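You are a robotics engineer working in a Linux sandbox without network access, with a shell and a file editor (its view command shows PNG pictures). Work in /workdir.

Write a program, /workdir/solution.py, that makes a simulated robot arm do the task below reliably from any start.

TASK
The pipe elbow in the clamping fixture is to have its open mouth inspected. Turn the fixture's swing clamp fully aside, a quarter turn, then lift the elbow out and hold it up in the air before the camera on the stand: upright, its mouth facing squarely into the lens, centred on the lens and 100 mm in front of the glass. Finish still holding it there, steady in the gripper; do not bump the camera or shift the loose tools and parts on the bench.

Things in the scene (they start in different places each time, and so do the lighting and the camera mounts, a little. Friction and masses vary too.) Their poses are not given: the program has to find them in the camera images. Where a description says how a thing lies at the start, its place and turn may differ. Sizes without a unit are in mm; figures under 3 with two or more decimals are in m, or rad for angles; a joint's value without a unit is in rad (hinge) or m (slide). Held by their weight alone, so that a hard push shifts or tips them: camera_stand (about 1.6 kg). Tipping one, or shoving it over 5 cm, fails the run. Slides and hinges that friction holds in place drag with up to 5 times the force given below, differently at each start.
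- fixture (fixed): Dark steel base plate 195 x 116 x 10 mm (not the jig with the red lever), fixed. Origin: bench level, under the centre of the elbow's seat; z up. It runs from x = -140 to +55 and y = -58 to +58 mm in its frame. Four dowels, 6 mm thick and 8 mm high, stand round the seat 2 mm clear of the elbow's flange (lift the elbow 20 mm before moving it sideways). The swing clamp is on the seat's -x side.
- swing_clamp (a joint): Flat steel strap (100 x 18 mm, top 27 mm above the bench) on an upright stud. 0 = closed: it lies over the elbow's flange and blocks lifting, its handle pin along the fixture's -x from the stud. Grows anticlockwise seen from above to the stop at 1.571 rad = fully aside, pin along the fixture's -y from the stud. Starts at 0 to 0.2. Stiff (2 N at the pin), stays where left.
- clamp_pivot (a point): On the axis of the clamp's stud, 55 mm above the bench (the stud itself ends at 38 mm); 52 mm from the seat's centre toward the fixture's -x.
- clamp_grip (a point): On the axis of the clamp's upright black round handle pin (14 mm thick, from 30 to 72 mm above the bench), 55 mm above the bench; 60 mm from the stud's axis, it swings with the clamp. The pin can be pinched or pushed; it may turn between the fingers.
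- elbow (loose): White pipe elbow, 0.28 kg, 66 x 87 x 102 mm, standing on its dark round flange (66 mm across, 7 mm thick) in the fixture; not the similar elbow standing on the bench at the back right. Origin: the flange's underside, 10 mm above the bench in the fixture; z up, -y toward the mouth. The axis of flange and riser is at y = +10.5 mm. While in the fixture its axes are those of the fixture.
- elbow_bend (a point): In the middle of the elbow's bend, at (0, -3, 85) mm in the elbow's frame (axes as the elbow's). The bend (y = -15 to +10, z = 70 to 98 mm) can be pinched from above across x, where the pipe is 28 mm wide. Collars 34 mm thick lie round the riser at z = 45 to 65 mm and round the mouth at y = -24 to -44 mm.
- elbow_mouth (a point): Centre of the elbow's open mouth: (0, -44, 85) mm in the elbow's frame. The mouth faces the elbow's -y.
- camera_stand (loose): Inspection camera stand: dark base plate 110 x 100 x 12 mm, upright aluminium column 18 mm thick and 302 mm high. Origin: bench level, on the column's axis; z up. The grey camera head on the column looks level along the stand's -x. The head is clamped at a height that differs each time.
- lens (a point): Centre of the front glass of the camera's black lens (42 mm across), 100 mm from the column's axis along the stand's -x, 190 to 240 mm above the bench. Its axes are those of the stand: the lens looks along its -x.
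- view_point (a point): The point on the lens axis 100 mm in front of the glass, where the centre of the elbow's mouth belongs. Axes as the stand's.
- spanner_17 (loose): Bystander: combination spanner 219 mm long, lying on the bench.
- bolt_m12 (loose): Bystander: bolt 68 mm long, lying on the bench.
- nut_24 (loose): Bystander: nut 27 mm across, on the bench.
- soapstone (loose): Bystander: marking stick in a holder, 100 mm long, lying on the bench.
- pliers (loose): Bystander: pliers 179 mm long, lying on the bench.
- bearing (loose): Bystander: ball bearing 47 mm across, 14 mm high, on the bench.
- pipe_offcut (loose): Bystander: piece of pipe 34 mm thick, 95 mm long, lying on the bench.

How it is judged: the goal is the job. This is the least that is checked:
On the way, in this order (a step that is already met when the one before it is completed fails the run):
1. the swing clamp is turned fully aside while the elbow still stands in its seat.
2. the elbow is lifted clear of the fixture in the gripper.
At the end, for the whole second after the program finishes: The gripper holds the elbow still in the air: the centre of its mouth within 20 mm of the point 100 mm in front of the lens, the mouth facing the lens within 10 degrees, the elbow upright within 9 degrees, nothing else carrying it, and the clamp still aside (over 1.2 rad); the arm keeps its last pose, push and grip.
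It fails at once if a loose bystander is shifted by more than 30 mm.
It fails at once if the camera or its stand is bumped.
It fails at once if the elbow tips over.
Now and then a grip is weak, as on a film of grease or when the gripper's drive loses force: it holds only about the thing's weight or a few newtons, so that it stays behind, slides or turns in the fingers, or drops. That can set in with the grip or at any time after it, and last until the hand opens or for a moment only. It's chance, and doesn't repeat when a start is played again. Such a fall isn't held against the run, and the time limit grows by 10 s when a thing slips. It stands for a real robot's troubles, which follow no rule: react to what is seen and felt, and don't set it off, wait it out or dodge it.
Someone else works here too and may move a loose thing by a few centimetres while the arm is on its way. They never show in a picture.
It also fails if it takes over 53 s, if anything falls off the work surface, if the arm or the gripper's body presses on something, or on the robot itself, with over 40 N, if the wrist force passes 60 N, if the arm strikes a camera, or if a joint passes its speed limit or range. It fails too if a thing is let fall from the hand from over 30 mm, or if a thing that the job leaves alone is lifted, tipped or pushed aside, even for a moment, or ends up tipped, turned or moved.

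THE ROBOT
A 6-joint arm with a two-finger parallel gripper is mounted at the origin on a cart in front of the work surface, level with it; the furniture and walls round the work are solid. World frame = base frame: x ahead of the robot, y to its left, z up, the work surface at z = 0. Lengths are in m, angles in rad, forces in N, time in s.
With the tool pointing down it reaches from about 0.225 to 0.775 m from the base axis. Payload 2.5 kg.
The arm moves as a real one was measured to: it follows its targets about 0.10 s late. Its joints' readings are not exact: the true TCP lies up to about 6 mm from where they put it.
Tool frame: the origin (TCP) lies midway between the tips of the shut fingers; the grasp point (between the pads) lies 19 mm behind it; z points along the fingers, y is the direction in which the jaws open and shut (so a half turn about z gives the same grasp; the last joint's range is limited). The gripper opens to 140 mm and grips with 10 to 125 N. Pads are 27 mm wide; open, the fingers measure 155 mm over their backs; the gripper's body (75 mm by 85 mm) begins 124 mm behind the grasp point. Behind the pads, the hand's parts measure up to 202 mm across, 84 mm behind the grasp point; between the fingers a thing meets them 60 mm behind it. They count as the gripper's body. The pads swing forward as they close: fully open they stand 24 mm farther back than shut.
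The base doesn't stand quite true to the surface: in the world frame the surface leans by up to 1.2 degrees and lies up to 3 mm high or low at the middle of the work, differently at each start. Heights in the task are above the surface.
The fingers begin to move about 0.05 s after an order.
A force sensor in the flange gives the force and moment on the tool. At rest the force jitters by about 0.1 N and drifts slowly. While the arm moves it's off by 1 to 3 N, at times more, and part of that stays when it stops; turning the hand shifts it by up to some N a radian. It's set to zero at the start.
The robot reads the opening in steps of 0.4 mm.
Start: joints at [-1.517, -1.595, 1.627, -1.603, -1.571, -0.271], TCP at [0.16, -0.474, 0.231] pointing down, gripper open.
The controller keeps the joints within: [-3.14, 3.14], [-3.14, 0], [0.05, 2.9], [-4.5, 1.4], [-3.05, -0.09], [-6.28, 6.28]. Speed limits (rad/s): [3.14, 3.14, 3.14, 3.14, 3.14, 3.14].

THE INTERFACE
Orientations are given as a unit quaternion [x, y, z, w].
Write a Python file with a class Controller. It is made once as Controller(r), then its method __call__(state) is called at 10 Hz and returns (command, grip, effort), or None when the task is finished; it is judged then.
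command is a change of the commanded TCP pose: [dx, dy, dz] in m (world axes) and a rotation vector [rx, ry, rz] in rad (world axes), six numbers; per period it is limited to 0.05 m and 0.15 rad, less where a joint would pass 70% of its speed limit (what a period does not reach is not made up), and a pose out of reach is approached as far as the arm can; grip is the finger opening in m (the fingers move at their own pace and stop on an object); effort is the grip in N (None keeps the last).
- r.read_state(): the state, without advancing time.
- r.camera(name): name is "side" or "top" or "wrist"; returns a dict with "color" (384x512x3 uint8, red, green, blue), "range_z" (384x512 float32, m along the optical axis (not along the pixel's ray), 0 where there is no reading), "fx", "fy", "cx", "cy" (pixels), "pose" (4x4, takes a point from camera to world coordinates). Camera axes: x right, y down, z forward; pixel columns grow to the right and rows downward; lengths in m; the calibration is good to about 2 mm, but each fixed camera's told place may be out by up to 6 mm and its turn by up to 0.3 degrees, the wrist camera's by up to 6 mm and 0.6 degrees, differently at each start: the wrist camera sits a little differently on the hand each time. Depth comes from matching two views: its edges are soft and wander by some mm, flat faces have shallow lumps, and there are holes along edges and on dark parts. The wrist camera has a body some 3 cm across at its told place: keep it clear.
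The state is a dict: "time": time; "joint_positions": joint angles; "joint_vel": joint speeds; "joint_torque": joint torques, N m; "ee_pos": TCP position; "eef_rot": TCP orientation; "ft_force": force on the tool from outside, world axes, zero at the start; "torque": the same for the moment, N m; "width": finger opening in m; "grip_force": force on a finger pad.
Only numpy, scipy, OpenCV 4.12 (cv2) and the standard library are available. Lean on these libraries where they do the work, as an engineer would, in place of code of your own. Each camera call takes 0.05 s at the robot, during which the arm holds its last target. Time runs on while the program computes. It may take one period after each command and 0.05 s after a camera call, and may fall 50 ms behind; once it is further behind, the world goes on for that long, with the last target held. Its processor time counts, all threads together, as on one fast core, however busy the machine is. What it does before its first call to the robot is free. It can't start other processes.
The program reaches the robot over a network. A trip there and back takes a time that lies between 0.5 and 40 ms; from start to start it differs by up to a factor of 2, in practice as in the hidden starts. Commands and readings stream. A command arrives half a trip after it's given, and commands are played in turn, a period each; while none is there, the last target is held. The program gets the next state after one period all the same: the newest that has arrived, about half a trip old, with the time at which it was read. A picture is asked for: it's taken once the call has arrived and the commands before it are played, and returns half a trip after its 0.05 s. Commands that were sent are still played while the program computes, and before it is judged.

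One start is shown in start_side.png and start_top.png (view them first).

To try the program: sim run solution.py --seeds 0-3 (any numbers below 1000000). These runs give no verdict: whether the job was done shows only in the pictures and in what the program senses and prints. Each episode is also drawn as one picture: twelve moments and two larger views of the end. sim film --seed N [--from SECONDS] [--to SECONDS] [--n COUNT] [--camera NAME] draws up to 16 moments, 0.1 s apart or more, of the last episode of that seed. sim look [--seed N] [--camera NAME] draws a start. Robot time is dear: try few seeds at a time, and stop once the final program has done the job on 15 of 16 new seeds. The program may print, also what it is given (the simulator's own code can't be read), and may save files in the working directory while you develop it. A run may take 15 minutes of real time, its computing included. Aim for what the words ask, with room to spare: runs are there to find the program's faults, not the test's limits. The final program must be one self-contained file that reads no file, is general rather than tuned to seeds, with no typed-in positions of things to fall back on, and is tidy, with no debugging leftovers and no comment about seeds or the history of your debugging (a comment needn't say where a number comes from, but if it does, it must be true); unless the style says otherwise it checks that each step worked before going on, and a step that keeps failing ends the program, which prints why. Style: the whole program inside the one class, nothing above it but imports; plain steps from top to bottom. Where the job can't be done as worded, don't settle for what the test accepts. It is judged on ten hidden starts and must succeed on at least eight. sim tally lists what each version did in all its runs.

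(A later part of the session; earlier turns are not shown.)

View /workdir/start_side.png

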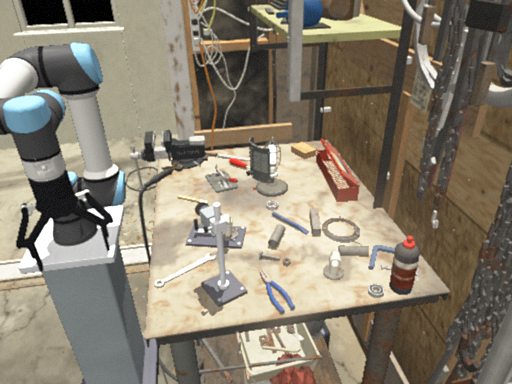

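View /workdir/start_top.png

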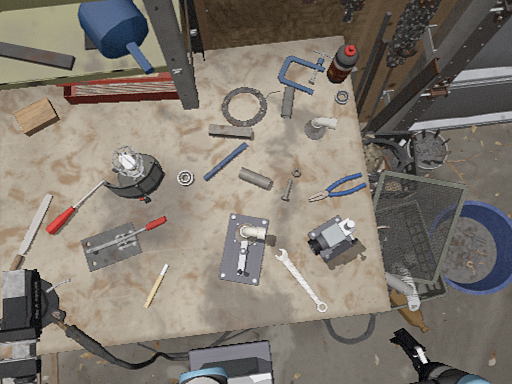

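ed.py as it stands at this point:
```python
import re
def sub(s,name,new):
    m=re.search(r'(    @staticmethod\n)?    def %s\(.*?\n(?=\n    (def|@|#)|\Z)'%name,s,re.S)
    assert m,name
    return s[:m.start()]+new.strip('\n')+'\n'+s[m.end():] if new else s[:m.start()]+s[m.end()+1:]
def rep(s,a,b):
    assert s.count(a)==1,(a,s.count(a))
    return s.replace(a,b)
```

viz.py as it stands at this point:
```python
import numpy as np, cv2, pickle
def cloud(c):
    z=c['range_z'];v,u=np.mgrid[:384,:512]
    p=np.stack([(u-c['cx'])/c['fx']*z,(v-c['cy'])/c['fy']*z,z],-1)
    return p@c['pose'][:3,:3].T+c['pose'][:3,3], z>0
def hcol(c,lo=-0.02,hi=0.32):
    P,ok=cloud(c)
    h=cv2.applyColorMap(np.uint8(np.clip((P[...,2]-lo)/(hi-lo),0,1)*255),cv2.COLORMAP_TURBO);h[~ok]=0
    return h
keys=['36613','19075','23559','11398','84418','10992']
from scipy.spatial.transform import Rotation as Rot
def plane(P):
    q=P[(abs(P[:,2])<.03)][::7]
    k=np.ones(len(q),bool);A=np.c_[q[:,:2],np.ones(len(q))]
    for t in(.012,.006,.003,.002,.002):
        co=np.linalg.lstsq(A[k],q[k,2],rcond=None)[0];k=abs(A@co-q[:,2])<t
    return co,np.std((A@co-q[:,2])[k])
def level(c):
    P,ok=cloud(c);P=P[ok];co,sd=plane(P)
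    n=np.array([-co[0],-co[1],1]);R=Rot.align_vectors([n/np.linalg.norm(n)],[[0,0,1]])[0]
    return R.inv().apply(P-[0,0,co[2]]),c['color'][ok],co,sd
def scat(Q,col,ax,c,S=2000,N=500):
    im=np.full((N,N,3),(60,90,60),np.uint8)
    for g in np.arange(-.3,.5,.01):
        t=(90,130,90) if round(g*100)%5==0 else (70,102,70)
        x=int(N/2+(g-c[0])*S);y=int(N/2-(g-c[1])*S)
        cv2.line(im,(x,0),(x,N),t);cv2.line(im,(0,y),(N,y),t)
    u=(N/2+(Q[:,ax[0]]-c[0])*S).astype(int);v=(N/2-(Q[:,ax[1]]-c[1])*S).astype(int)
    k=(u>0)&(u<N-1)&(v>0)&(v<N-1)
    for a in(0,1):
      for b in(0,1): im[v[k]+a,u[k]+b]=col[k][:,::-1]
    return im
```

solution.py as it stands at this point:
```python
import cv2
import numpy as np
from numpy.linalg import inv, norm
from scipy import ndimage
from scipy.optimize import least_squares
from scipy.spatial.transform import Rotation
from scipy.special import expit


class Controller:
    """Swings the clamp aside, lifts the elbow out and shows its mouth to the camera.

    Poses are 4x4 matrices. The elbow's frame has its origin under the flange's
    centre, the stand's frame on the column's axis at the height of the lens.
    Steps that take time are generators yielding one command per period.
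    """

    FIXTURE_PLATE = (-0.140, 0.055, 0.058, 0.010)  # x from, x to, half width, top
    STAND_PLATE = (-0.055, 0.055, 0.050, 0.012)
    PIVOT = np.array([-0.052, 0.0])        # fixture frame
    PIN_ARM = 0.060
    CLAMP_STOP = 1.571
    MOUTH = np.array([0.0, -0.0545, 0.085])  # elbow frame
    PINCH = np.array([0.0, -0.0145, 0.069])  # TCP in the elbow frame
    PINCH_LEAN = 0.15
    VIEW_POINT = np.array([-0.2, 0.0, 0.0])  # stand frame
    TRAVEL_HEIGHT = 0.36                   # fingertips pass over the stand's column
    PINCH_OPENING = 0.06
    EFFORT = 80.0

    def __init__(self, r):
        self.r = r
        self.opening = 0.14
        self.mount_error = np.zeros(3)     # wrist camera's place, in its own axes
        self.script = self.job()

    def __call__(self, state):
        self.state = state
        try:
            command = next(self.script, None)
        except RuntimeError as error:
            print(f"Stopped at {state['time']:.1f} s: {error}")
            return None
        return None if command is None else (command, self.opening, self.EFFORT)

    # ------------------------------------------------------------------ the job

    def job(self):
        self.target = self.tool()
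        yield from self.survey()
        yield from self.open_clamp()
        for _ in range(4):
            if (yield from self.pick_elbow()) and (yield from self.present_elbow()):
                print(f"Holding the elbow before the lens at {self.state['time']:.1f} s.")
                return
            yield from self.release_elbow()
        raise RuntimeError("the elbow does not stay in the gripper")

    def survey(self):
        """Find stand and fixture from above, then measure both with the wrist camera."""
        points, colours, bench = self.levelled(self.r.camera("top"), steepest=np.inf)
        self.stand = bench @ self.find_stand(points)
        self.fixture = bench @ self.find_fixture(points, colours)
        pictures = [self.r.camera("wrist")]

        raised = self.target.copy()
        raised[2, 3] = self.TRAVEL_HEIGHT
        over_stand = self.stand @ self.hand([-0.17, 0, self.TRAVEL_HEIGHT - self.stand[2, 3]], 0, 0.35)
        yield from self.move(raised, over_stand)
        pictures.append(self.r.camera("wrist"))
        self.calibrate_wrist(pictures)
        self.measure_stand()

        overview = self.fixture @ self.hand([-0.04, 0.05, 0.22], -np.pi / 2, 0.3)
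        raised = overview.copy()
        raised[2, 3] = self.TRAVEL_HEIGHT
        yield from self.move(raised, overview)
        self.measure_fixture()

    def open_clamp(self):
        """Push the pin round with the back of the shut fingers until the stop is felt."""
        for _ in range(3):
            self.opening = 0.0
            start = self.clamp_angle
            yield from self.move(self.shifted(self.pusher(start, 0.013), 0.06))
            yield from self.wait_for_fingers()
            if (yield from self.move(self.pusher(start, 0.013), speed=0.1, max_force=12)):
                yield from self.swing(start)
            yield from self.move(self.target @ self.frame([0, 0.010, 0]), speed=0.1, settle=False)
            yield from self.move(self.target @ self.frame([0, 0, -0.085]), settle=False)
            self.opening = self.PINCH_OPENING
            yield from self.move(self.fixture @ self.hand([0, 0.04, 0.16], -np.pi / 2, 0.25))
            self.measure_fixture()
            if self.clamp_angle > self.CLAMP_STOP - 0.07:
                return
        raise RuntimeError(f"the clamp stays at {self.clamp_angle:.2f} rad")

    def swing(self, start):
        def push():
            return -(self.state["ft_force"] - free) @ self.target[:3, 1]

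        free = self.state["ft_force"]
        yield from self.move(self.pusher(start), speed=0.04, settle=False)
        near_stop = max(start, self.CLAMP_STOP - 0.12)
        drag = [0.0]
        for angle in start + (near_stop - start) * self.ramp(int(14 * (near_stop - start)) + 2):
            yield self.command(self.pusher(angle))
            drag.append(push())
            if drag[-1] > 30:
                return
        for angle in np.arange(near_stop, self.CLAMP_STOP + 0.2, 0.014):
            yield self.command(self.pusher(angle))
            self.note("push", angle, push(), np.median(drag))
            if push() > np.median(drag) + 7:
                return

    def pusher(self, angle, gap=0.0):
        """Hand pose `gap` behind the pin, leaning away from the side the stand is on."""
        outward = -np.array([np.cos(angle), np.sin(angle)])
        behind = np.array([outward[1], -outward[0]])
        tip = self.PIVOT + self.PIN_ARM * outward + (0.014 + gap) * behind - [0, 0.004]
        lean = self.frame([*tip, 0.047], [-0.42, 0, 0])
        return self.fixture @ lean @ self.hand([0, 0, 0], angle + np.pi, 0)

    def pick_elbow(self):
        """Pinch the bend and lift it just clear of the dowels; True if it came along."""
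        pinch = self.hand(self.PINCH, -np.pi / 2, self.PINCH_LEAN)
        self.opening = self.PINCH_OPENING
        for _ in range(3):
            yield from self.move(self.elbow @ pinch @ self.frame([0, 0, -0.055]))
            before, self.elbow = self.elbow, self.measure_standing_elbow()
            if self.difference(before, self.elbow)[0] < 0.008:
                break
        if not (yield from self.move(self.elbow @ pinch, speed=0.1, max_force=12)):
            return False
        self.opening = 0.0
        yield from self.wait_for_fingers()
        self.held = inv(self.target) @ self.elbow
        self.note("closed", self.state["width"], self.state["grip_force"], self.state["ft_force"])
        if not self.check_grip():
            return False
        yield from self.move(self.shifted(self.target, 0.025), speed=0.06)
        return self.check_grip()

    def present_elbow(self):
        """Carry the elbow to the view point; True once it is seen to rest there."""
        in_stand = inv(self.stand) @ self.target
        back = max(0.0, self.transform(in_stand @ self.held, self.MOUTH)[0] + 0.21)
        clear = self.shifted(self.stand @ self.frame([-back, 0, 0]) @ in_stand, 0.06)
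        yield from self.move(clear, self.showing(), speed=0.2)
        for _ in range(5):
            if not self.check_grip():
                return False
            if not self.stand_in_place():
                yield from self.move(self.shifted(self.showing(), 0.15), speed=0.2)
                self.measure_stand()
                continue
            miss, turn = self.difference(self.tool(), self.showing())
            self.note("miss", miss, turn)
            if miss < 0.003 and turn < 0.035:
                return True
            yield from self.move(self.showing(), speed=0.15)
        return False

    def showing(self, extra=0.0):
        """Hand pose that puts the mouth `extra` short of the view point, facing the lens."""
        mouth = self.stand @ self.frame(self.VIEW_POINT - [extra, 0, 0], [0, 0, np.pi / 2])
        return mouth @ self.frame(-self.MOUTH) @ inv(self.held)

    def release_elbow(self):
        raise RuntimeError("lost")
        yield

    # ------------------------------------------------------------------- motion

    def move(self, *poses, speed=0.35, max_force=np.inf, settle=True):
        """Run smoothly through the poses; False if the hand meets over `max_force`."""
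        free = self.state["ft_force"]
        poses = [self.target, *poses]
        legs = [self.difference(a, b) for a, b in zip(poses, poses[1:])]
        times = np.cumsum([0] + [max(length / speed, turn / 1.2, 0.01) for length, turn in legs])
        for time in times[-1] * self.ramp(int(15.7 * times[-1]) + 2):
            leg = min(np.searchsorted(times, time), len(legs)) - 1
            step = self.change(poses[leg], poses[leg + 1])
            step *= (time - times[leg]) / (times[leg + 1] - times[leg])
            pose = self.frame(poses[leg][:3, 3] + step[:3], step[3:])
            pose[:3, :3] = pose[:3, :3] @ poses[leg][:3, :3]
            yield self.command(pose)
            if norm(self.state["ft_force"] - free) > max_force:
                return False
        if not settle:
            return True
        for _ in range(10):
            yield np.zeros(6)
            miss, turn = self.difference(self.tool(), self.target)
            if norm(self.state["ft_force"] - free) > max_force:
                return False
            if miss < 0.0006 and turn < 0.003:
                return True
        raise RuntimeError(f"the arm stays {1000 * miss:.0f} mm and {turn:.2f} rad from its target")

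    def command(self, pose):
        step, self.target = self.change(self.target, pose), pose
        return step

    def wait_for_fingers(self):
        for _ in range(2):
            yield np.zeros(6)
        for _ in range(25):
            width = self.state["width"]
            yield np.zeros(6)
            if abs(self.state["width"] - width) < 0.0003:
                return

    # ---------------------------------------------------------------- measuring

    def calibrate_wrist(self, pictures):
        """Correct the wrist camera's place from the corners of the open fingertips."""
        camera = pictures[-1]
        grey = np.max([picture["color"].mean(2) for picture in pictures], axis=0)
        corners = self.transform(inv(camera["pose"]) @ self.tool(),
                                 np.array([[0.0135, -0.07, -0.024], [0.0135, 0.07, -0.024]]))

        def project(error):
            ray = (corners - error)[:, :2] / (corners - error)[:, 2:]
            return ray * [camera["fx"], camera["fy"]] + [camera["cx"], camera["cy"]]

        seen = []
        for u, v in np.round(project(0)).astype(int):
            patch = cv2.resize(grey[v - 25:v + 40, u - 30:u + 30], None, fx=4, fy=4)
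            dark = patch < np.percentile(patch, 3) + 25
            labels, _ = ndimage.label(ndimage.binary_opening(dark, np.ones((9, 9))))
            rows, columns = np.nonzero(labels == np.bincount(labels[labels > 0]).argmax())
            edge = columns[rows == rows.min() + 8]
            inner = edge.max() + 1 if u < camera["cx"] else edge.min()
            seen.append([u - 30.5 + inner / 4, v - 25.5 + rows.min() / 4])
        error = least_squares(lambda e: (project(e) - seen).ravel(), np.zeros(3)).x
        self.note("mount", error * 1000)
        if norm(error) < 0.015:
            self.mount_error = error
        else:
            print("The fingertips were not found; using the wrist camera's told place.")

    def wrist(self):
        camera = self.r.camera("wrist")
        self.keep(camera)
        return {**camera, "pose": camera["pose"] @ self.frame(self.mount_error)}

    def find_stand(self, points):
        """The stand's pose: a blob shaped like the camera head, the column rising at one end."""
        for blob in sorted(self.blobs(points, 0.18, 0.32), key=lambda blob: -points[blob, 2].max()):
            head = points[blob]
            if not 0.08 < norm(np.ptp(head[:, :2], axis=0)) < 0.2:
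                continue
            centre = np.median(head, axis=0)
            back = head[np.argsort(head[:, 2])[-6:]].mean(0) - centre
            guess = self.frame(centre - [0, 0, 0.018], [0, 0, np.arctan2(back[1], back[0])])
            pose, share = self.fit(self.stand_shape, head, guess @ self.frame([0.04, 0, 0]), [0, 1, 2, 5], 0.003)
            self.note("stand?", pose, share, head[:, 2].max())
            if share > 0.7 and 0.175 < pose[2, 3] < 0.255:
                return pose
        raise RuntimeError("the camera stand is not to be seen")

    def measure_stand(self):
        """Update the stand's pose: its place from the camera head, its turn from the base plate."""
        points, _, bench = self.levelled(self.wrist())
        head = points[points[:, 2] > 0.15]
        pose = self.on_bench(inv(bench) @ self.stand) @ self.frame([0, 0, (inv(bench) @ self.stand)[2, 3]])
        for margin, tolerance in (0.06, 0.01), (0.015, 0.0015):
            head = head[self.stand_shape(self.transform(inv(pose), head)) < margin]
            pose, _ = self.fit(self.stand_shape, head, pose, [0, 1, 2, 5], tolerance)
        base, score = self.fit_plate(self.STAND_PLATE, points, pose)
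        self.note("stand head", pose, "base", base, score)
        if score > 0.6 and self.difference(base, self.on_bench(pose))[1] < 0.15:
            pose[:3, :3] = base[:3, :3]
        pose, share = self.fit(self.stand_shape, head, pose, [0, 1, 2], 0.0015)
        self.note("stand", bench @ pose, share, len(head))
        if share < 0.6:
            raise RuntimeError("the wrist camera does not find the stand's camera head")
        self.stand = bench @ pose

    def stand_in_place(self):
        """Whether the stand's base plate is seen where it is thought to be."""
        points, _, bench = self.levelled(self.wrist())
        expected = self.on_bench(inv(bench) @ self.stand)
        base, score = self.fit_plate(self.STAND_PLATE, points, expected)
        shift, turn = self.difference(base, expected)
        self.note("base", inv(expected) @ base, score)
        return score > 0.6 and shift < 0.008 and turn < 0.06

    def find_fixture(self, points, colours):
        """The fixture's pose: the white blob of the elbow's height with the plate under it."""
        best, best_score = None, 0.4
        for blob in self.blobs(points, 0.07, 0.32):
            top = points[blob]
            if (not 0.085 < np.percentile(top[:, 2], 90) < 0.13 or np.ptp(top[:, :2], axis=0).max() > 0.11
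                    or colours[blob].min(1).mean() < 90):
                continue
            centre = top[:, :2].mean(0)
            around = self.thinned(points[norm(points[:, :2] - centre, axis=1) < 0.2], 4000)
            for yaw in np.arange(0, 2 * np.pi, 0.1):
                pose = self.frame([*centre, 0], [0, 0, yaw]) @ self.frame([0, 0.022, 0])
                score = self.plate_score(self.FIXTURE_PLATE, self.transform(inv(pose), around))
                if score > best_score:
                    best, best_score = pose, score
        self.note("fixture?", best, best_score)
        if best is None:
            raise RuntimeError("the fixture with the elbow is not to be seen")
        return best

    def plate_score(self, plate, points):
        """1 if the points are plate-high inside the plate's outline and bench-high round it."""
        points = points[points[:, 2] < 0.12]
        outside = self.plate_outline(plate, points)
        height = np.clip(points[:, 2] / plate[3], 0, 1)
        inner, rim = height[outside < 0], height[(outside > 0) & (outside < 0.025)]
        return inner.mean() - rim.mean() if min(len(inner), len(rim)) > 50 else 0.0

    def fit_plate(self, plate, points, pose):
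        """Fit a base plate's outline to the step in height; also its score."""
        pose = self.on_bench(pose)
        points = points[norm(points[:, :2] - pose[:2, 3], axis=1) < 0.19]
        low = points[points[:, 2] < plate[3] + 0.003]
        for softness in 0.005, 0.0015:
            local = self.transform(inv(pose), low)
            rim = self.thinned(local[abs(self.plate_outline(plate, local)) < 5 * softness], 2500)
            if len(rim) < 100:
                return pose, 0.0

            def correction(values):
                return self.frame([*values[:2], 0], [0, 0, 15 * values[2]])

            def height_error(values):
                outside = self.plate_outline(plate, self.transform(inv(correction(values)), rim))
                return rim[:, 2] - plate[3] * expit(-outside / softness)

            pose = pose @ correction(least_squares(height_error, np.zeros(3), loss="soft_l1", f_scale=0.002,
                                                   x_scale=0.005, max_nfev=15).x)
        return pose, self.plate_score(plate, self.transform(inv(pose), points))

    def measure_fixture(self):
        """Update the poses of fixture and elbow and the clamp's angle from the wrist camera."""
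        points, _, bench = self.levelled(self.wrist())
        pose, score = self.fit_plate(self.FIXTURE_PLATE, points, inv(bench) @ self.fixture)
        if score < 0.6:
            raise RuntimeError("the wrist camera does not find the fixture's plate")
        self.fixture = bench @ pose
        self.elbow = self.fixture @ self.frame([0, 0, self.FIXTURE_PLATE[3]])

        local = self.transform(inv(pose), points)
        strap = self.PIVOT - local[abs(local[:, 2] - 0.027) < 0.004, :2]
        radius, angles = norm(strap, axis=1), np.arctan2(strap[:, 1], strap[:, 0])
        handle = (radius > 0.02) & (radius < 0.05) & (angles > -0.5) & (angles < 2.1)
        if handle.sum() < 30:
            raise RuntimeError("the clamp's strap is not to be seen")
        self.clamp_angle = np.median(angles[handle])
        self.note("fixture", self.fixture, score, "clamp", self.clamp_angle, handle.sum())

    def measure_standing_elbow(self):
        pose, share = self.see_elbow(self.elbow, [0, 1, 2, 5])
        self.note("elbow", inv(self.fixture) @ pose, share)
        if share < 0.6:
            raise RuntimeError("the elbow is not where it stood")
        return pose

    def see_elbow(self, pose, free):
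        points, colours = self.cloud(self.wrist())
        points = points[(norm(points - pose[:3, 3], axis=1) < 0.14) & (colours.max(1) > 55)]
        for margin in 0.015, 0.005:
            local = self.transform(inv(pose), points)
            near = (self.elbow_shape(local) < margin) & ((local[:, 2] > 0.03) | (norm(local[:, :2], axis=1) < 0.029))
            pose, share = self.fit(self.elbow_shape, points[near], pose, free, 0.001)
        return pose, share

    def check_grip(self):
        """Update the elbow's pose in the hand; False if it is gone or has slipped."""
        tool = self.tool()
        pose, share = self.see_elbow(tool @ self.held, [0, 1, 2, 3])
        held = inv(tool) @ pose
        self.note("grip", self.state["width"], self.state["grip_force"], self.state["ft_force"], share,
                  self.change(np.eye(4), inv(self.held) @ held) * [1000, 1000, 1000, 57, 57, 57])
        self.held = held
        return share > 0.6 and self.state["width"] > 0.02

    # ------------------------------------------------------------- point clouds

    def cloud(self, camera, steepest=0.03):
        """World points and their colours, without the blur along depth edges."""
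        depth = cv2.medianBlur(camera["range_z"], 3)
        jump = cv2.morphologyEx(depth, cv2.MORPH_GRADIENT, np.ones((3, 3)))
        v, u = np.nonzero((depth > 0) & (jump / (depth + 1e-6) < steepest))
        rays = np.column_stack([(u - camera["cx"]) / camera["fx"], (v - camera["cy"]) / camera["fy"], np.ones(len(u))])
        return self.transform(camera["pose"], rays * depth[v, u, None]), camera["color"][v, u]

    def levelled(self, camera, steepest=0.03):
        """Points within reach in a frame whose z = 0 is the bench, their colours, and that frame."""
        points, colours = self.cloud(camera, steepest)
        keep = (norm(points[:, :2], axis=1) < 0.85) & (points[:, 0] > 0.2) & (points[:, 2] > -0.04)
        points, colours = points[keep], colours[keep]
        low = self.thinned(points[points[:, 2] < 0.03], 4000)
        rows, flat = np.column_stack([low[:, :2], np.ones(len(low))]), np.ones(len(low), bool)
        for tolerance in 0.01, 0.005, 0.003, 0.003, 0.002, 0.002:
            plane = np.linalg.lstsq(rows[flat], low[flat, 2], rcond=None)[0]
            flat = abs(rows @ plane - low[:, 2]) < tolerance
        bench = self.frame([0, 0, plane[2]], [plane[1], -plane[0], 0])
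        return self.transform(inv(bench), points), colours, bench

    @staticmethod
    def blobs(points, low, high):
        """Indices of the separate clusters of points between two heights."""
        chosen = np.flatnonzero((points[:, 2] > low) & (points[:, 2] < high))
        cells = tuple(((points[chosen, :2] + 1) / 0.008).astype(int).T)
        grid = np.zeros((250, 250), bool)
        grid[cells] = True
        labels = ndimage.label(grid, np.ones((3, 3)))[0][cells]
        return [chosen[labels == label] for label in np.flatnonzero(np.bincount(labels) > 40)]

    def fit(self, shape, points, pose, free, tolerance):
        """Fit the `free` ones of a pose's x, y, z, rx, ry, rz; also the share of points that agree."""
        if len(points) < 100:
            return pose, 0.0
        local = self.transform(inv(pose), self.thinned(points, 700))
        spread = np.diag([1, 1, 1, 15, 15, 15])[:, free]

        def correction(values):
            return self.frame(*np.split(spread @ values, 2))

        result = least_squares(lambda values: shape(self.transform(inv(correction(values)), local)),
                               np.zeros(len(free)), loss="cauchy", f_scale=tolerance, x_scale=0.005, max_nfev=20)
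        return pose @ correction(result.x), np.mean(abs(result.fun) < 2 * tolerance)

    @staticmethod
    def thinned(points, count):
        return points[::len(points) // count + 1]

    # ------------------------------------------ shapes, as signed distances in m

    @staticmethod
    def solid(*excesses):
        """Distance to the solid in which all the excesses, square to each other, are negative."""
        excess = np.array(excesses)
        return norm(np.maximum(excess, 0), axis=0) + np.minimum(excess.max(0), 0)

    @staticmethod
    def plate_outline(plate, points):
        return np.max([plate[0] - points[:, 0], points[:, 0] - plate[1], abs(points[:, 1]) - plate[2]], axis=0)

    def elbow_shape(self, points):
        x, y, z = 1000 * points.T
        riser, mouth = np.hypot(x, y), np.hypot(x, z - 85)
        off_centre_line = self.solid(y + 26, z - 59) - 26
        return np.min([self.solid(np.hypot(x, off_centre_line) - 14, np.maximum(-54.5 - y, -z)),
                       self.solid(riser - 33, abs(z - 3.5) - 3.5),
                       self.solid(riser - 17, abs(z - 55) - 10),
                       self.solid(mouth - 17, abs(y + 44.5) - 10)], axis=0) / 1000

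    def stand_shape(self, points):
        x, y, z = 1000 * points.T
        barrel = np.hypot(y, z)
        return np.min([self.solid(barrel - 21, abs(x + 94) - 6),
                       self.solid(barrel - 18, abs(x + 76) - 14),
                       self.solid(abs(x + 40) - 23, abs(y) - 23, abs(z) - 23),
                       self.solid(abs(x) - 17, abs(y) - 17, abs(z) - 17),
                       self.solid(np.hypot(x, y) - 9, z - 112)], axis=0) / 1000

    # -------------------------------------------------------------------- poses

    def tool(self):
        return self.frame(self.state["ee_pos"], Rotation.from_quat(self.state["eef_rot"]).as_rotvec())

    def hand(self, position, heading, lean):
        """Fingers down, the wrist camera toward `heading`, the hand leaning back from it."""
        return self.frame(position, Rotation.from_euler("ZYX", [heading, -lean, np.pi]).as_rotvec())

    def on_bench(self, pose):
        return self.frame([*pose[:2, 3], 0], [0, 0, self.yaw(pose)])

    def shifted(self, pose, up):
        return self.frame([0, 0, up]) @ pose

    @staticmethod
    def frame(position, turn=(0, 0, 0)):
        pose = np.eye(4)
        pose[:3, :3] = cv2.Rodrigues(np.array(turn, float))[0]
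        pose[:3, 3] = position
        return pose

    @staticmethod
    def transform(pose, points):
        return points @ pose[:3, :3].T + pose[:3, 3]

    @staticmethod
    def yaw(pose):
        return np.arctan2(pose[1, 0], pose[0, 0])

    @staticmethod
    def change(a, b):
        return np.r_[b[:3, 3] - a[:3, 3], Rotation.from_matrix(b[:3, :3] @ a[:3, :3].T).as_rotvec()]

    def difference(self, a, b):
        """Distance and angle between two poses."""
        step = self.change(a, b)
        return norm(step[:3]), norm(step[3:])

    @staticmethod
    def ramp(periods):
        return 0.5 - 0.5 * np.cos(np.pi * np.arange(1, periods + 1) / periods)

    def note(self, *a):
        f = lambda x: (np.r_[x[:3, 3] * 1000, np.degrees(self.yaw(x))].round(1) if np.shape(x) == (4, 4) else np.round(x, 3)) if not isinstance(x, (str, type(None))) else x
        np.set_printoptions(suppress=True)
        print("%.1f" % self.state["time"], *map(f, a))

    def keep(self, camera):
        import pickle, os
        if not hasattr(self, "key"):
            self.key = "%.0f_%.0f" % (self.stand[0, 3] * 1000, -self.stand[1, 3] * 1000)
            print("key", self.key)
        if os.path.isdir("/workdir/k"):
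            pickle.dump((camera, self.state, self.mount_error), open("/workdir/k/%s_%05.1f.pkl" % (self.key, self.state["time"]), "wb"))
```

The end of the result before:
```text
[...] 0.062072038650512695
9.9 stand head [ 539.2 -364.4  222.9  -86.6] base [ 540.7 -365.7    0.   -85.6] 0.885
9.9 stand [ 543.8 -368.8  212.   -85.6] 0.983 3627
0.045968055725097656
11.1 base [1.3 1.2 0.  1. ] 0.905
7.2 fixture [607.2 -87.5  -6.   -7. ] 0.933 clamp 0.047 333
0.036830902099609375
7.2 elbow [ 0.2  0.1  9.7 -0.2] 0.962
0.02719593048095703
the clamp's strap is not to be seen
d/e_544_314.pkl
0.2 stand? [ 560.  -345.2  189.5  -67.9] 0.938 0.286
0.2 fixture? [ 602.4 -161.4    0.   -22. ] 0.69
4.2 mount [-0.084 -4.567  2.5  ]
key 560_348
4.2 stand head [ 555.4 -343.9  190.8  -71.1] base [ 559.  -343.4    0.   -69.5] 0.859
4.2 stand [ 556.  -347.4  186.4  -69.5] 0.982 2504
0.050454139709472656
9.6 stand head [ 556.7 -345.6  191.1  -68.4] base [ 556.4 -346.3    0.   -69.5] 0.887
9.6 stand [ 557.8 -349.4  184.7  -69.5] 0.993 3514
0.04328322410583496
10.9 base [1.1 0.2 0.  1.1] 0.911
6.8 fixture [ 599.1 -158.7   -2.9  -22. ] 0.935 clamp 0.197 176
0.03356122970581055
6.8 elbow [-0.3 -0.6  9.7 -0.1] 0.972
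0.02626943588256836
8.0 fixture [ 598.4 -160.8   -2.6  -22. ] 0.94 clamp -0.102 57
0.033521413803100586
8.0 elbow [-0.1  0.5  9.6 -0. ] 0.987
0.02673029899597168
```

```bash
cd /workdir; sim run solution.py --seeds 0-1
```

```text
seed 0: stopped at 13.29 s: the force at the wrist passed 60 N (13.29 s)
  peaks (forces smoothed over 0.04 s; joint_speed as a share of its limit): {'wrist_N': 60.4, 'joint_speed': 0.44}
  printed:
    0.0 stand? [ 562.1 -349.2  190.4  -67.5] 0.946 0.288
    0.0 fixture? [ 602.9 -164.3    0.   -27.7] 0.755
    3.0 mount [ 0.042 -4.457  2.757]
    key 562_352
    3.0 stand head [ 556.2 -343.3  190.9  -68.3] base [ 556.5 -342.     0.   -69.4] 0.818
    3.0 stand [ 557.  -347.5  184.5  -69.4] 0.996 2845
    5.3 fixture [ 600.  -160.    -2.8  -21.9] 0.925 clamp 0.094 280
    11.9 push 1.451 -11.042 -8.723
    12.0 push 1.465 -11.135 -8.723
    12.1 push 1.479 -11.111 -8.723
    12.2 push 1.493 -11.312 -8.723
    12.3 push 1.507 -11.578 -8.723
    12.4 push 1.521 -11.945 -8.723
    12.5 push 1.535 -11.354 -8.723
    12.6 push 1.549 -11.457 -8.723
    12.7 push 1.563 -14.231 -8.723
    12.8 push 1.577 -21.093 -8.723
    12.9 push 1.591 -27.999 -8.723
    13.0 push 1.605 -34.537 -8.723
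    13.1 push 1.619 -41.954 -8.723
    13.2 push 1.633 -48.735 -8.723
seed 1: stopped at 13.33 s: the force at the wrist passed 60 N (13.33 s)
  peaks (forces smoothed over 0.04 s; joint_speed as a share of its limit): {'wrist_N': 60.51, 'joint_speed': 0.33}
  printed:
    0.0 stand? [ 484.3 -438.2  227.1  -88.7] 0.939 0.291
    0.0 fixture? [564.  -51.8   0.   28.6] 0.679
    2.9 mount [ 5.146 -3.483  2.524]
    key 488_439
    2.9 stand head [ 487.1 -445.4  229.7  -87.8] base [ 486.7 -444.9    0.   -88.4] 0.825
    2.9 stand [ 492.6 -447.8  222.7  -88.4] 0.972 3237
    5.2 fixture [562.7 -55.9  -7.2  32.2] 0.921 clamp 0.088 284
    11.8 push 1.451 1.003 -0.596
    11.9 push 1.465 1.097 -0.596
    12.0 push 1.479 1.611 -0.596
    12.1 push 1.493 1.392 -0.596
    12.2 push 1.507 1.305 -0.596
    12.3 push 1.521 1.4 -0.596
    12.4 push 1.535 1.181 -0.596
    12.5 push 1.549 1.148 -0.596
    12.6 push 1.563 1.313 -0.596
    12.7 push 1.577 -5.229 -0.596
    12.8 push 1.591 -10.455 -0.596
    12.9 push 1.605 -16.285 -0.596
    13.0 push 1.619 -22.643 -0.596
    13.1 push 1.633 -28.265 -0.596
    13.2 push 1.647 -33.936 -0.596
seed 0 drawn, picture: /workdir/pics/film_11_0.png
seed 1 drawn, picture: /workdir/pics/film_11_1.png
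2 run
```

```bash
cd /workdir; python3 - <<'E'
from ed import *
s=open('solution.py').read()
s=sub(s,'swing','''
    def swing(self, start):
        """Follow the pin's arc, creeping over the last part until the force rises at the stop."""
        free = self.state["ft_force"]
        yield from self.move(self.pusher(start), speed=0.05, settle=False)
        near_stop = max(start, self.CLAMP_STOP - 0.1)
        sweep = start + (near_stop - start) * self.ramp(int(14 * (near_stop - start)) + 2)
        creep = np.arange(near_stop, self.CLAMP_STOP + 0.15, 0.012)
        limit = 25.0
        for angle in *sweep, *creep:
            yield self.command(self.pusher(angle))
            push = (self.state["ft_force"] - free) @ self.target[:3, 1]
            if push > limit:
                self.note("stop", angle, push, limit)
                return
            if angle >= near_stop:
                limit = min(limit, max(push, 0) + 6)
''')
open('solution.py','w').write(s)
E
sim run solution.py --seeds 0-1
```

```text
seed 0: ran (21.43 s)
  peaks (forces smoothed over 0.04 s; joint_speed as a share of its limit): {'wrist_N': 21.76, 'joint_speed': 0.44}
  printed:
    0.0 stand? [ 562.1 -349.2  190.4  -67.5] 0.946 0.288
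    0.0 fixture? [ 602.9 -164.3    0.   -27.7] 0.755
    3.0 mount [ 0.042 -4.457  2.757]
    key 562_352
    3.0 stand head [ 556.2 -343.3  190.9  -68.3] base [ 556.5 -342.     0.   -69.4] 0.818
    3.0 stand [ 557.  -347.5  184.5  -69.4] 0.996 2845
    5.3 fixture [ 600.  -160.    -2.8  -21.9] 0.925 clamp 0.094 280
    12.7 stop 1.567 17.231 17.061
    14.3 fixture [ 599.5 -160.4   -2.7  -22. ] 0.93 clamp 1.592 406
    15.0 elbow [-0.5 -0.1  9.7 -0.5] 0.995
    16.6 closed 0.022 80.27 [ 4.793 -2.952  4.611]
    16.6 grip 0.022 80.27 [ 4.793 -2.952  4.611] 0.992 [-0.131 -0.2   -1.    -0.49   0.    -0.   ]
    17.7 grip 0.022 79.375 [ 4.597 -3.213 -5.102] 0.991 [-0.18   0.139  0.291  0.39  -0.    -0.   ]
    19.9 grip 0.022 79.321 [-0.114  0.102 -4.034] 0.991 [ 0.033  0.101 -0.003 -0.059 -0.    -0.   ]
    19.9 base [-0.2  0.6  0.   0. ] 0.882
    19.9 miss 0.0 0.001
    Holding the elbow before the lens at 19.9 s.
seed 1: ran (21.42 s)
  peaks (forces smoothed over 0.04 s; joint_speed as a share of its limit): {'wrist_N': 22.85, 'joint_speed': 0.33}
  printed:
    0.0 stand? [ 484.3 -438.2  227.1  -88.7] 0.939 0.291
    0.0 fixture? [564.  -51.8   0.   28.6] 0.679
    2.9 mount [ 5.146 -3.483  2.524]
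    key 488_439
    2.9 stand head [ 487.1 -445.4  229.7  -87.8] base [ 486.7 -444.9    0.   -88.4] 0.825
    2.9 stand [ 492.6 -447.8  222.7  -88.4] 0.972 3237
    5.2 fixture [562.7 -55.9  -7.2  32.2] 0.921 clamp 0.088 284
    12.6 stop 1.579 6.621 6
    14.2 fixture [563.  -56.7  -6.5  32.2] 0.931 clamp 1.573 377
    14.9 elbow [-0.8 -0.2 10.6  0.2] 0.992
    16.5 closed 0.022 81.675 [1.058 1.667 6.146]
    16.5 grip 0.022 81.675 [1.058 1.667 6.146] 0.983 [-0.014 -0.215 -0.868 -0.604 -0.    -0.   ]
    17.6 grip 0.022 80.59 [ 0.837  1.794 -2.967] 0.99 [ 0.034  0.053 -0.045 -0.092 -0.     0.   ]
    19.9 grip 0.022 80.58 [-1.103  0.05  -3.175] 0.989 [-0.158 -0.83  -0.091 -0.285  0.     0.   ]
    19.9 base [-0.3  2.7  0.   0.5] 0.891
    19.9 miss 0.001 0.005
    Holding the elbow before the lens at 19.9 s.
seed 0 drawn, picture: /workdir/pics/film_13_0.png
seed 1 drawn, picture: /workdir/pics/film_13_1.png
2 run
```

View /workdir/pics/film_13_0.png

```bash
cd /workdir; cat > kv.py <<'E'
import sys,glob
from viz import *
fs=sorted(glob.glob('k/%s_*'%sys.argv[1]))[int(sys.argv[2]) if len(sys.argv)>2 else 0:][:12]
R=[]
for f in fs:
    c,st,m=pickle.load(open(f,'rb'));im=c['color'][...,::-1].copy();cv2.putText(im,f[-9:-4],(5,20),0,.7,(0,0,255),2);R.append(im)
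while len(R)%3:R.append(R[0]*0)
cv2.imwrite('a.png',np.vstack([np.hstack(R[i:i+3]) for i in range(0,len(R),3)]))
E
python3 kv.py 562_352
```

View /workdir/a.png

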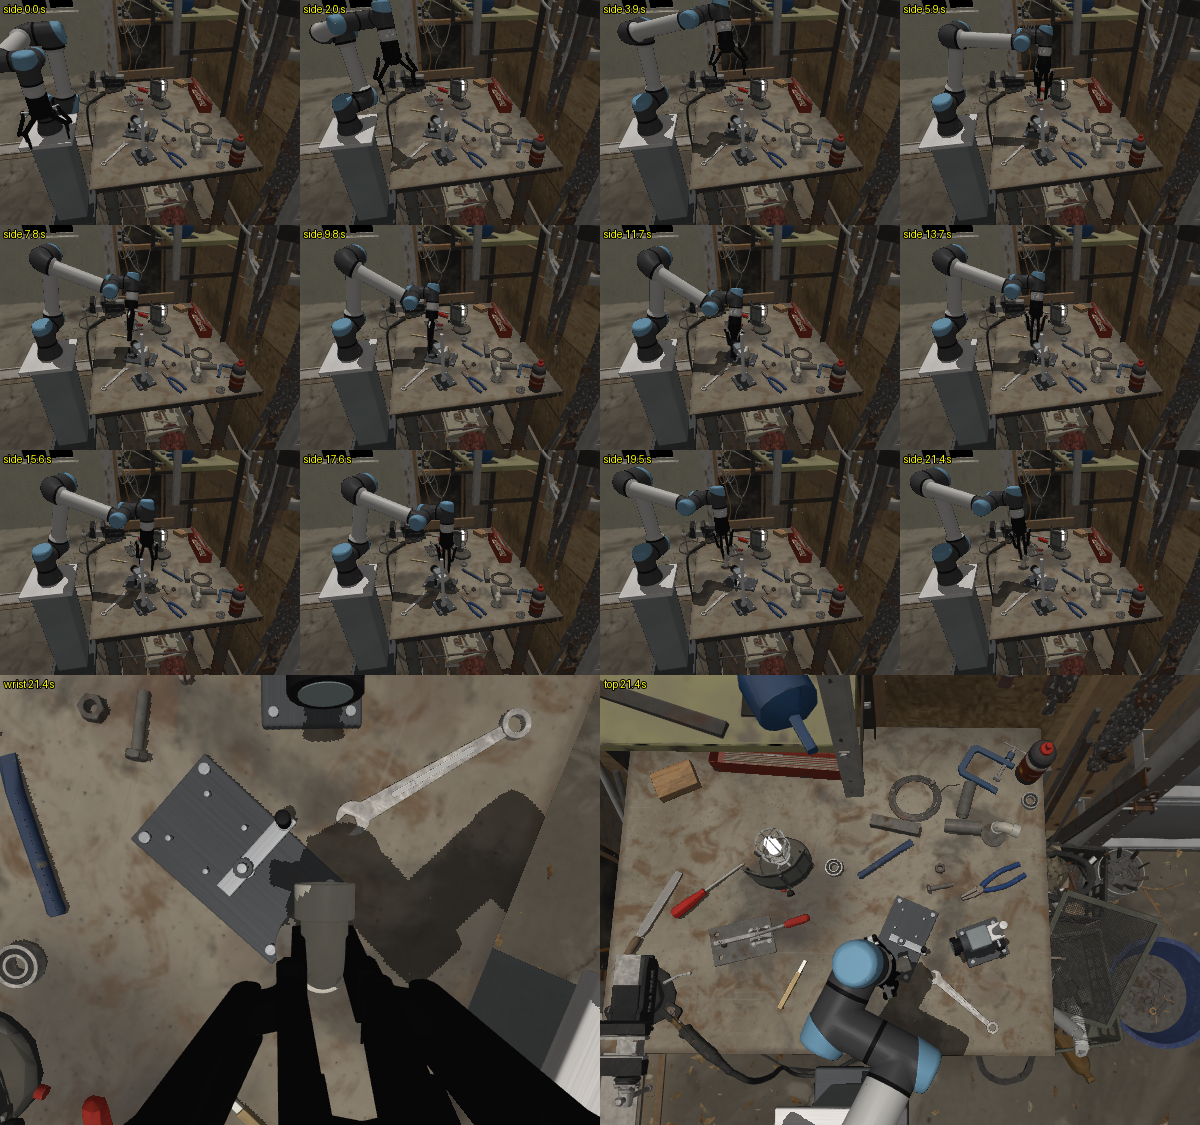

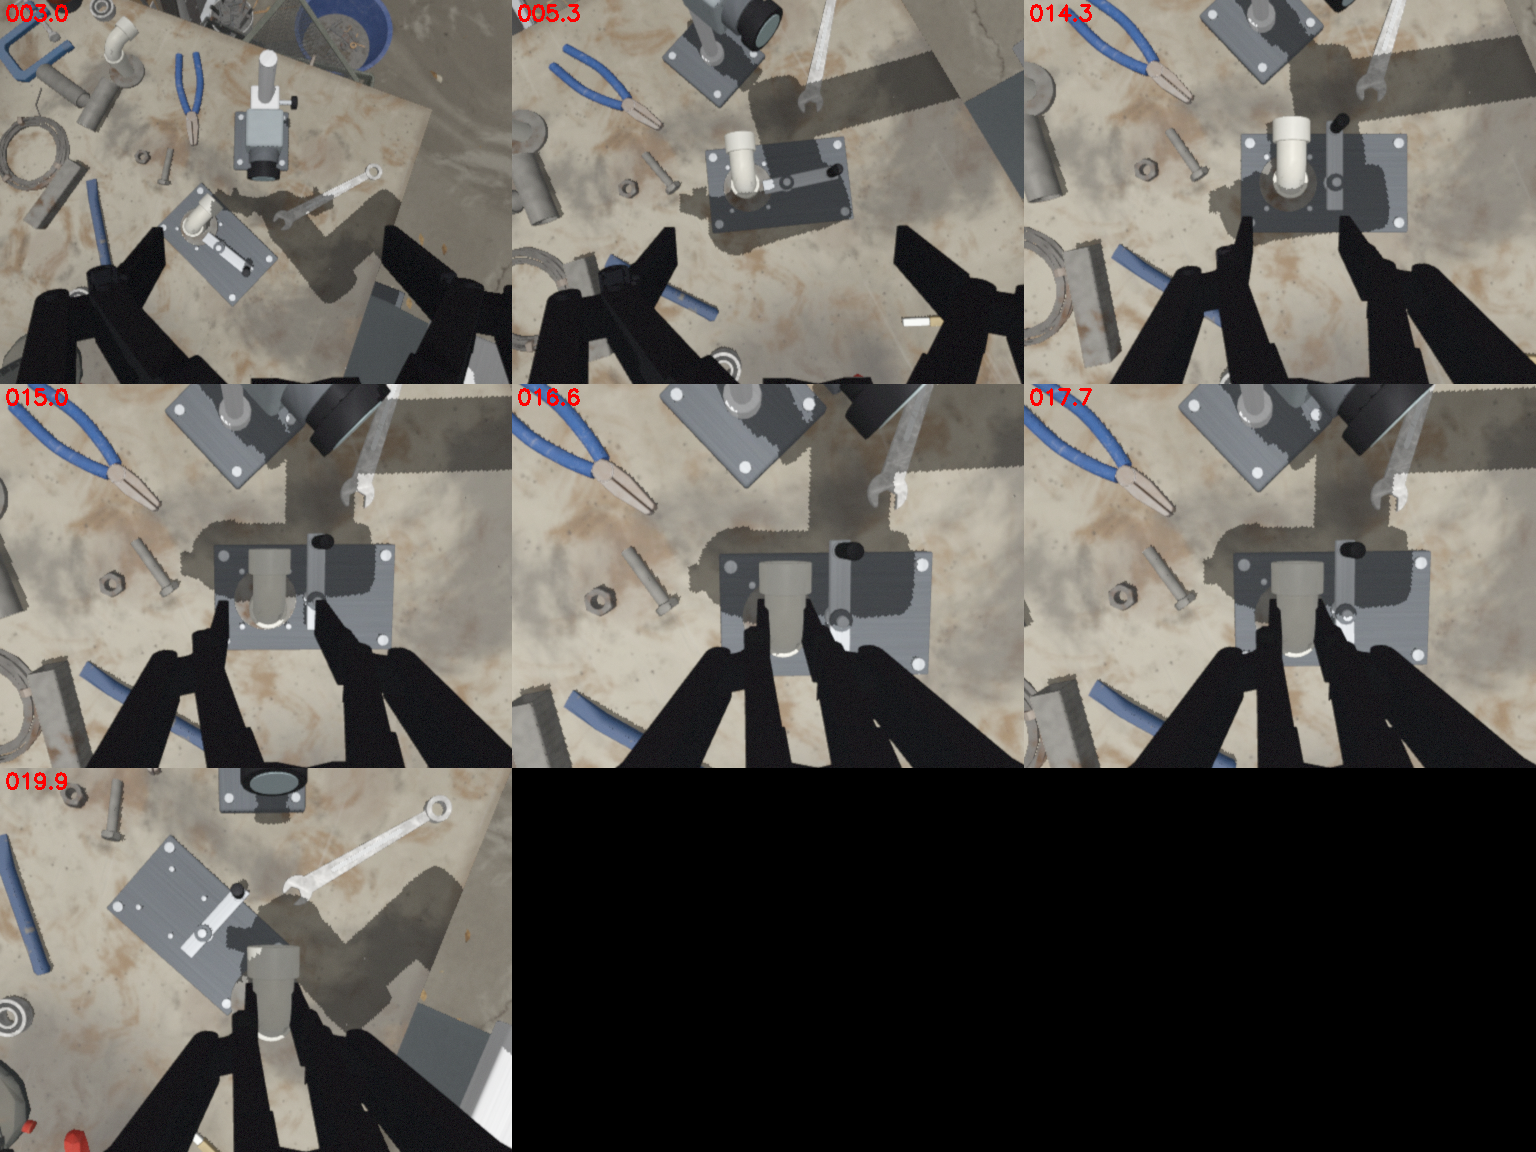

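```bash
cd /workdir; python3 - <<'E'
from ed import *
s=open('solution.py').read()
s=rep(s,'self.state["width"] > 0.02','self.state["width"] > 0.012')
s=rep(s,'''        self.state = state
''','''        self.trace(state)
        self.state = state
''')
s+='''
    def trace(self, state):
        if hasattr(self, "held") and self.opening == 0:
            if abs(state["width"] - self.state["width"]) > 0.0005 or abs(state["grip_force"] - self.state["grip_force"]) > 4:
                self.note("  ~", state["width"] * 1000, state["grip_force"], state["ft_force"], state["ee_pos"])
'''
open('solution.py','w').write(s)
E
sim run solution.py --seeds 2-9 | grep -v "stand?\|fixture?\|stand head\|drawn"
```

```text
seed 2: ran (21.14 s)
  peaks (forces smoothed over 0.04 s; joint_speed as a share of its limit): {'wrist_N': 20.65, 'joint_speed': 0.38}
  printed:
    3.1 mount [-0.174 -5.014  0.656]
    key 550_369
    3.1 stand [ 542.3 -368.9  211.7  -86. ] 0.964 2923
    5.0 fixture [606.5 -87.4  -6.5  -7. ] 0.926 clamp 0.065 255
    13.0 stop 1.615 11.1 6
    14.6 fixture [607.3 -88.1  -5.8  -7.1] 0.931 clamp 1.562 397
    15.3 elbow [-0.9 -0.   9.8  1.7] 0.993
    16.9 closed 0.022 79.64 [-0.339 -0.801  5.2  ]
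    16.9 grip 0.022 79.64 [-0.339 -0.801  5.2  ] 0.997 [-0.195 -0.431 -1.042 -0.6    0.     0.   ]
    18.0 grip 0.022 78.847 [-0.379 -0.782 -3.984] 0.994 [ 0.005 -0.04  -0.061 -0.05  -0.    -0.   ]
    19.7 grip 0.022 78.859 [-0.093 -0.251 -3.528] 0.992 [ 0.036 -0.074  0.253  0.389  0.    -0.   ]
    19.7 base [-0.1  4.   0.   1.7] 0.902
    19.7 miss 0.0 0.007
    Holding the elbow before the lens at 19.7 s.
seed 3: ran (24.37 s)
  peaks (forces smoothed over 0.04 s; joint_speed as a share of its limit): {'wrist_N': 23.88, 'joint_speed': 0.46}; upsets: ['camera_stand was moved 25 mm at 10.1 s']
  printed:
    2.9 mount [ 1.5   -1.466  4.364]
    key 519_371
    2.9 stand [ 521.4 -374.7  194.5  -79.3] 0.955 2999
    5.0 fixture [ 576.4 -125.1  -11.   -31.5] 0.931 clamp 0.123 285
    12.5 stop 1.591 15.592 12.114
    14.1 fixture [ 576.1 -125.7  -10.5  -31.8] 0.925 clamp 1.591 428
    14.8 elbow [-0.1  1.4 10.3  0.2] 1.0
    16.4 closed 0.022 86.888 [ 0.094 -1.213  7.28 ]
    16.4 grip 0.022 86.888 [ 0.094 -1.213  7.28 ] 1.0 [-0.309 -1.275 -0.491 -0.274  0.    -0.   ]
    16.4   ~ 25.326 24.165 [ 0.826 -1.952  1.334] [ 0.568 -0.138  0.069]
    16.7   ~ 21.546 84.557 [ 0.868 -0.959 -4.114] [ 0.568 -0.138  0.076]
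    17.3 grip 0.022 84.569 [ 0.569 -1.483 -3.299] 0.995 [-0.143 -0.303 -4.742 -0.034  0.     0.   ]
    19.2 grip 0.022 84.589 [ 0.305 -0.225 -3.1  ] 0.995 [0.173 0.461 0.231 0.496 0.    0.   ]
    19.2 base [-23.6  -7.6   0.   -0.5] 0.896
    20.9 stand [ 510.  -351.5  194.5  -79.3] 0.991 3302
    20.9 grip 0.022 84.568 [ 0.298 -0.208 -3.366] 1.0 [-0.099 -0.219 -0.061 -0.202 -0.    -0.   ]
    20.9 base [ 1.  -0.3  0.   0.3] 0.887
    20.9 miss 0.152 0.006
    22.9 grip 0.022 84.58 [ 0.432 -0.072 -2.788] 1.0 [ 0.032  0.068 -0.3   -0.093  0.     0.   ]
    22.9 base [ 2.2 -0.1  0.   0.1] 0.901
    22.9 miss 0.0 0.001
    Holding the elbow before the lens at 22.9 s.
seed 4: ran (21.62 s)
  peaks (forces smoothed over 0.04 s; joint_speed as a share of its limit): {'wrist_N': 19.78, 'joint_speed': 0.49}
  printed:
    2.6 mount [ 1.156  1.264 -2.493]
    key 453_444
    2.6 stand [ 460.5 -441.4  225.6  -85.3] 0.977 3198
    5.2 fixture [559.3 -21.8  -4.3 -40.1] 0.916 clamp 0.173 264
    12.6 stop 1.591 15.763 14.773
    14.2 fixture [559.1 -22.3  -3.6 -39.8] 0.913 clamp 1.585 386
    14.9 elbow [-1.1 -0.5 10.3  0.8] 0.998
    16.5 closed 0.022 82.365 [-0.339  4.383  7.312]
    16.5 grip 0.022 82.365 [-0.339  4.383  7.312] 0.987 [-0.198 -0.125 -1.064 -0.913 -0.     0.   ]
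    17.5 grip 0.022 81.224 [ 0.109  4.877 -2.35 ] 0.998 [-0.138 -0.187  0.365  0.168 -0.     0.   ]
    20.1 grip 0.022 81.287 [-0.116  1.648 -2.774] 0.994 [ 0.    -0.559 -0.385 -0.313 -0.     0.   ]
    20.1 base [0.5 3.7 0.  1.5] 0.906
    20.1 miss 0.001 0.005
    Holding the elbow before the lens at 20.1 s.
seed 5: ran (22.02 s)
  peaks (forces smoothed over 0.04 s; joint_speed as a share of its limit): {'wrist_N': 19.61, 'joint_speed': 0.42}
  printed:
    3.0 mount [-0.526  3.807  1.334]
    key 448_322
    3.0 stand [ 445.  -325.5  225.7  -84.9] 0.968 3293
    5.0 fixture [ 619.9 -138.1   -9.3  -12.9] 0.92 clamp 0.014 263
    12.7 stop 1.591 15.961 12.801
    14.3 fixture [ 618.9 -137.8   -8.6  -12.8] 0.925 clamp 1.604 439
    15.0 elbow [ 1.   0.2 10.3  0.3] 0.995
    16.6 closed 0.022 103.315 [2.258 0.594 7.737]
    16.6 grip 0.022 103.315 [2.258 0.594 7.737] 0.994 [ 0.015 -0.86  -1.081 -0.81  -0.    -0.   ]
    17.7 grip 0.022 100.237 [ 2.178  0.8   -3.631] 0.992 [-0.113  0.041  0.166  0.124 -0.    -0.   ]
    20.5 grip 0.022 100.196 [ 1.334  0.879 -2.951] 0.998 [-0.277 -0.776 -0.201 -0.637 -0.     0.   ]
    20.5 base [-0.2  1.   0.   0.7] 0.903
    20.5 miss 0.0 0.011
    Holding the elbow before the lens at 20.5 s.
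seed 6: ran (21.34 s)
  peaks (forces smoothed over 0.04 s; joint_speed as a share of its limit): {'wrist_N': 28.96, 'joint_speed': 0.4}
  printed:
    2.9 mount [-0.545 -2.452  5.979]
    key 477_445
    2.9 stand [ 478.8 -439.8  235.8  -99. ] 0.964 3515
    5.2 fixture [600.1 -60.1  -2.1  -1.3] 0.925 clamp 0.121 266
    12.8 stop 1.591 20.15 15.087
    14.4 fixture [600.4 -60.7  -1.8  -1.2] 0.924 clamp 1.606 413
    15.1 elbow [-1.  -0.2  9.8  0.2] 0.99
    16.7 closed 0.022 80.241 [ 1.112 -0.781  5.052]
    16.7 grip 0.022 80.241 [ 1.112 -0.781  5.052] 0.995 [-0.147 -0.7   -1.059 -0.441 -0.     0.   ]
    17.7 grip 0.022 79.501 [ 1.015 -0.959 -3.538] 0.994 [0.028 0.624 0.268 0.225 0.    0.   ]
    19.9 grip 0.022 79.503 [ 1.746 -1.246 -2.412] 0.998 [ 0.037 -0.167 -0.156 -0.049  0.     0.   ]
    19.9 base [ 1.1  0.5  0.  -2.3] 0.899
    19.9 miss 0.0 0.001
    Holding the elbow before the lens at 19.9 s.
seed 7: ran (20.9 s)
  peaks (forces smoothed over 0.04 s; joint_speed as a share of its limit): {'wrist_N': 21.51, 'joint_speed': 0.42}
  printed:
    3.0 mount [ 2.456 -1.687  4.157]
    key 474_336
    3.0 stand [ 472.3 -330.4  199.7  -90.5] 0.962 3038
    4.9 fixture [ 595.3 -150.3   -7.   -31.8] 0.924 clamp 0.156 258
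    12.4 stop 1.591 12.235 12.041
    14.0 fixture [ 594.6 -150.8   -6.2  -31.5] 0.929 clamp 1.629 392
    14.7 elbow [-0.3  1.  10.3  0.7] 0.995
    16.3 closed 0.022 88.407 [ 0.499 -2.132  7.102]
    16.3 grip 0.022 88.407 [ 0.499 -2.132  7.102] 0.997 [ 0.27  -0.443 -0.9   -0.282 -0.     0.   ]
    17.3 grip 0.022 86.594 [ 0.357 -2.244 -3.389] 0.997 [-0.163 -0.54   0.01  -0.154 -0.    -0.   ]
    19.4 grip 0.022 86.567 [-0.007 -0.866 -3.582] 0.999 [-0.104 -0.277 -0.029 -0.228  0.    -0.   ]
    19.4 base [ 1.   2.7  0.  -0.3] 0.888
    19.4 miss 0.0 0.005
    Holding the elbow before the lens at 19.4 s.
seed 8: ran (22.24 s)
  peaks (forces smoothed over 0.04 s; joint_speed as a share of its limit): {'wrist_N': 26.38, 'joint_speed': 0.37}
  printed:
    3.0 mount [ 2.637 -2.887  3.   ]
    key 529_411
    3.0 stand [ 526.7 -407.1  191.8  -94.6] 0.961 2937
    5.5 fixture [574.9  16.2  -8.1  12.5] 0.891 clamp -0.016 233
    13.5 stop 1.603 18.504 14.593
    15.1 fixture [574.6  15.8  -7.2  12.7] 0.898 clamp 1.584 414
    15.8 elbow [ 0.9 -0.1 10.3 -0.7] 0.997
    17.4 closed 0.022 82.25 [-0.489  1.093  6.573]
    17.4 grip 0.022 82.25 [-0.489  1.093  6.573] 0.999 [ 0.151 -0.349 -0.613 -0.297  0.     0.   ]
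    18.5 grip 0.022 80.952 [-0.471  1.141 -3.951] 0.997 [-0.098 -0.494 -0.161 -0.343  0.     0.   ]
    20.8 grip 0.022 80.957 [-1.646  3.144 -3.499] 1.0 [-0.068  0.373  0.197  0.256  0.     0.   ]
    20.8 base [-0.2  3.2  0.   0.8] 0.881
    20.8 miss 0.0 0.005
    Holding the elbow before the lens at 20.8 s.
seed 9: ran (21.82 s)
  peaks (forces smoothed over 0.04 s; joint_speed as a share of its limit): {'wrist_N': 18.7, 'joint_speed': 0.39}
  printed:
    3.2 mount [-1.567 -0.895  3.482]
    key 521_418
    3.2 stand [ 516.5 -417.1  228.7  -99.7] 0.969 3332
    5.3 fixture [587.6 -50.3  -6.8  25.8] 0.915 clamp -0.023 279
    13.3 stop 1.603 7.359 6.404
    14.9 fixture [587.9 -49.4  -6.5  26.7] 0.918 clamp 1.572 389
    15.7 elbow [-0.3 -0.4  9.8 -0.1] 0.983
    17.2 closed 0.022 79.958 [0.628 0.185 4.425]
    17.2 grip 0.022 79.958 [0.628 0.185 4.425] 0.985 [ 0.083  0.363 -0.771 -0.268 -0.    -0.   ]
    17.6   ~ 21.546 81.124 [ 0.034  0.425 -3.702] [ 0.596 -0.062  0.078]
    18.3 grip 0.022 81.136 [-0.087  0.329 -3.766] 0.976 [-0.049 -0.447 -3.608  0.428 -0.    -0.   ]
    20.3 grip 0.022 81.179 [-0.74  -0.977 -3.693] 0.984 [ 0.148  0.029 -0.069 -0.09  -0.     0.   ]
    20.3 base [-0.9  2.6  0.  -0.4] 0.912
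    20.3 miss 0.001 0.002
    Holding the elbow before the lens at 20.3 s.
8 run
```

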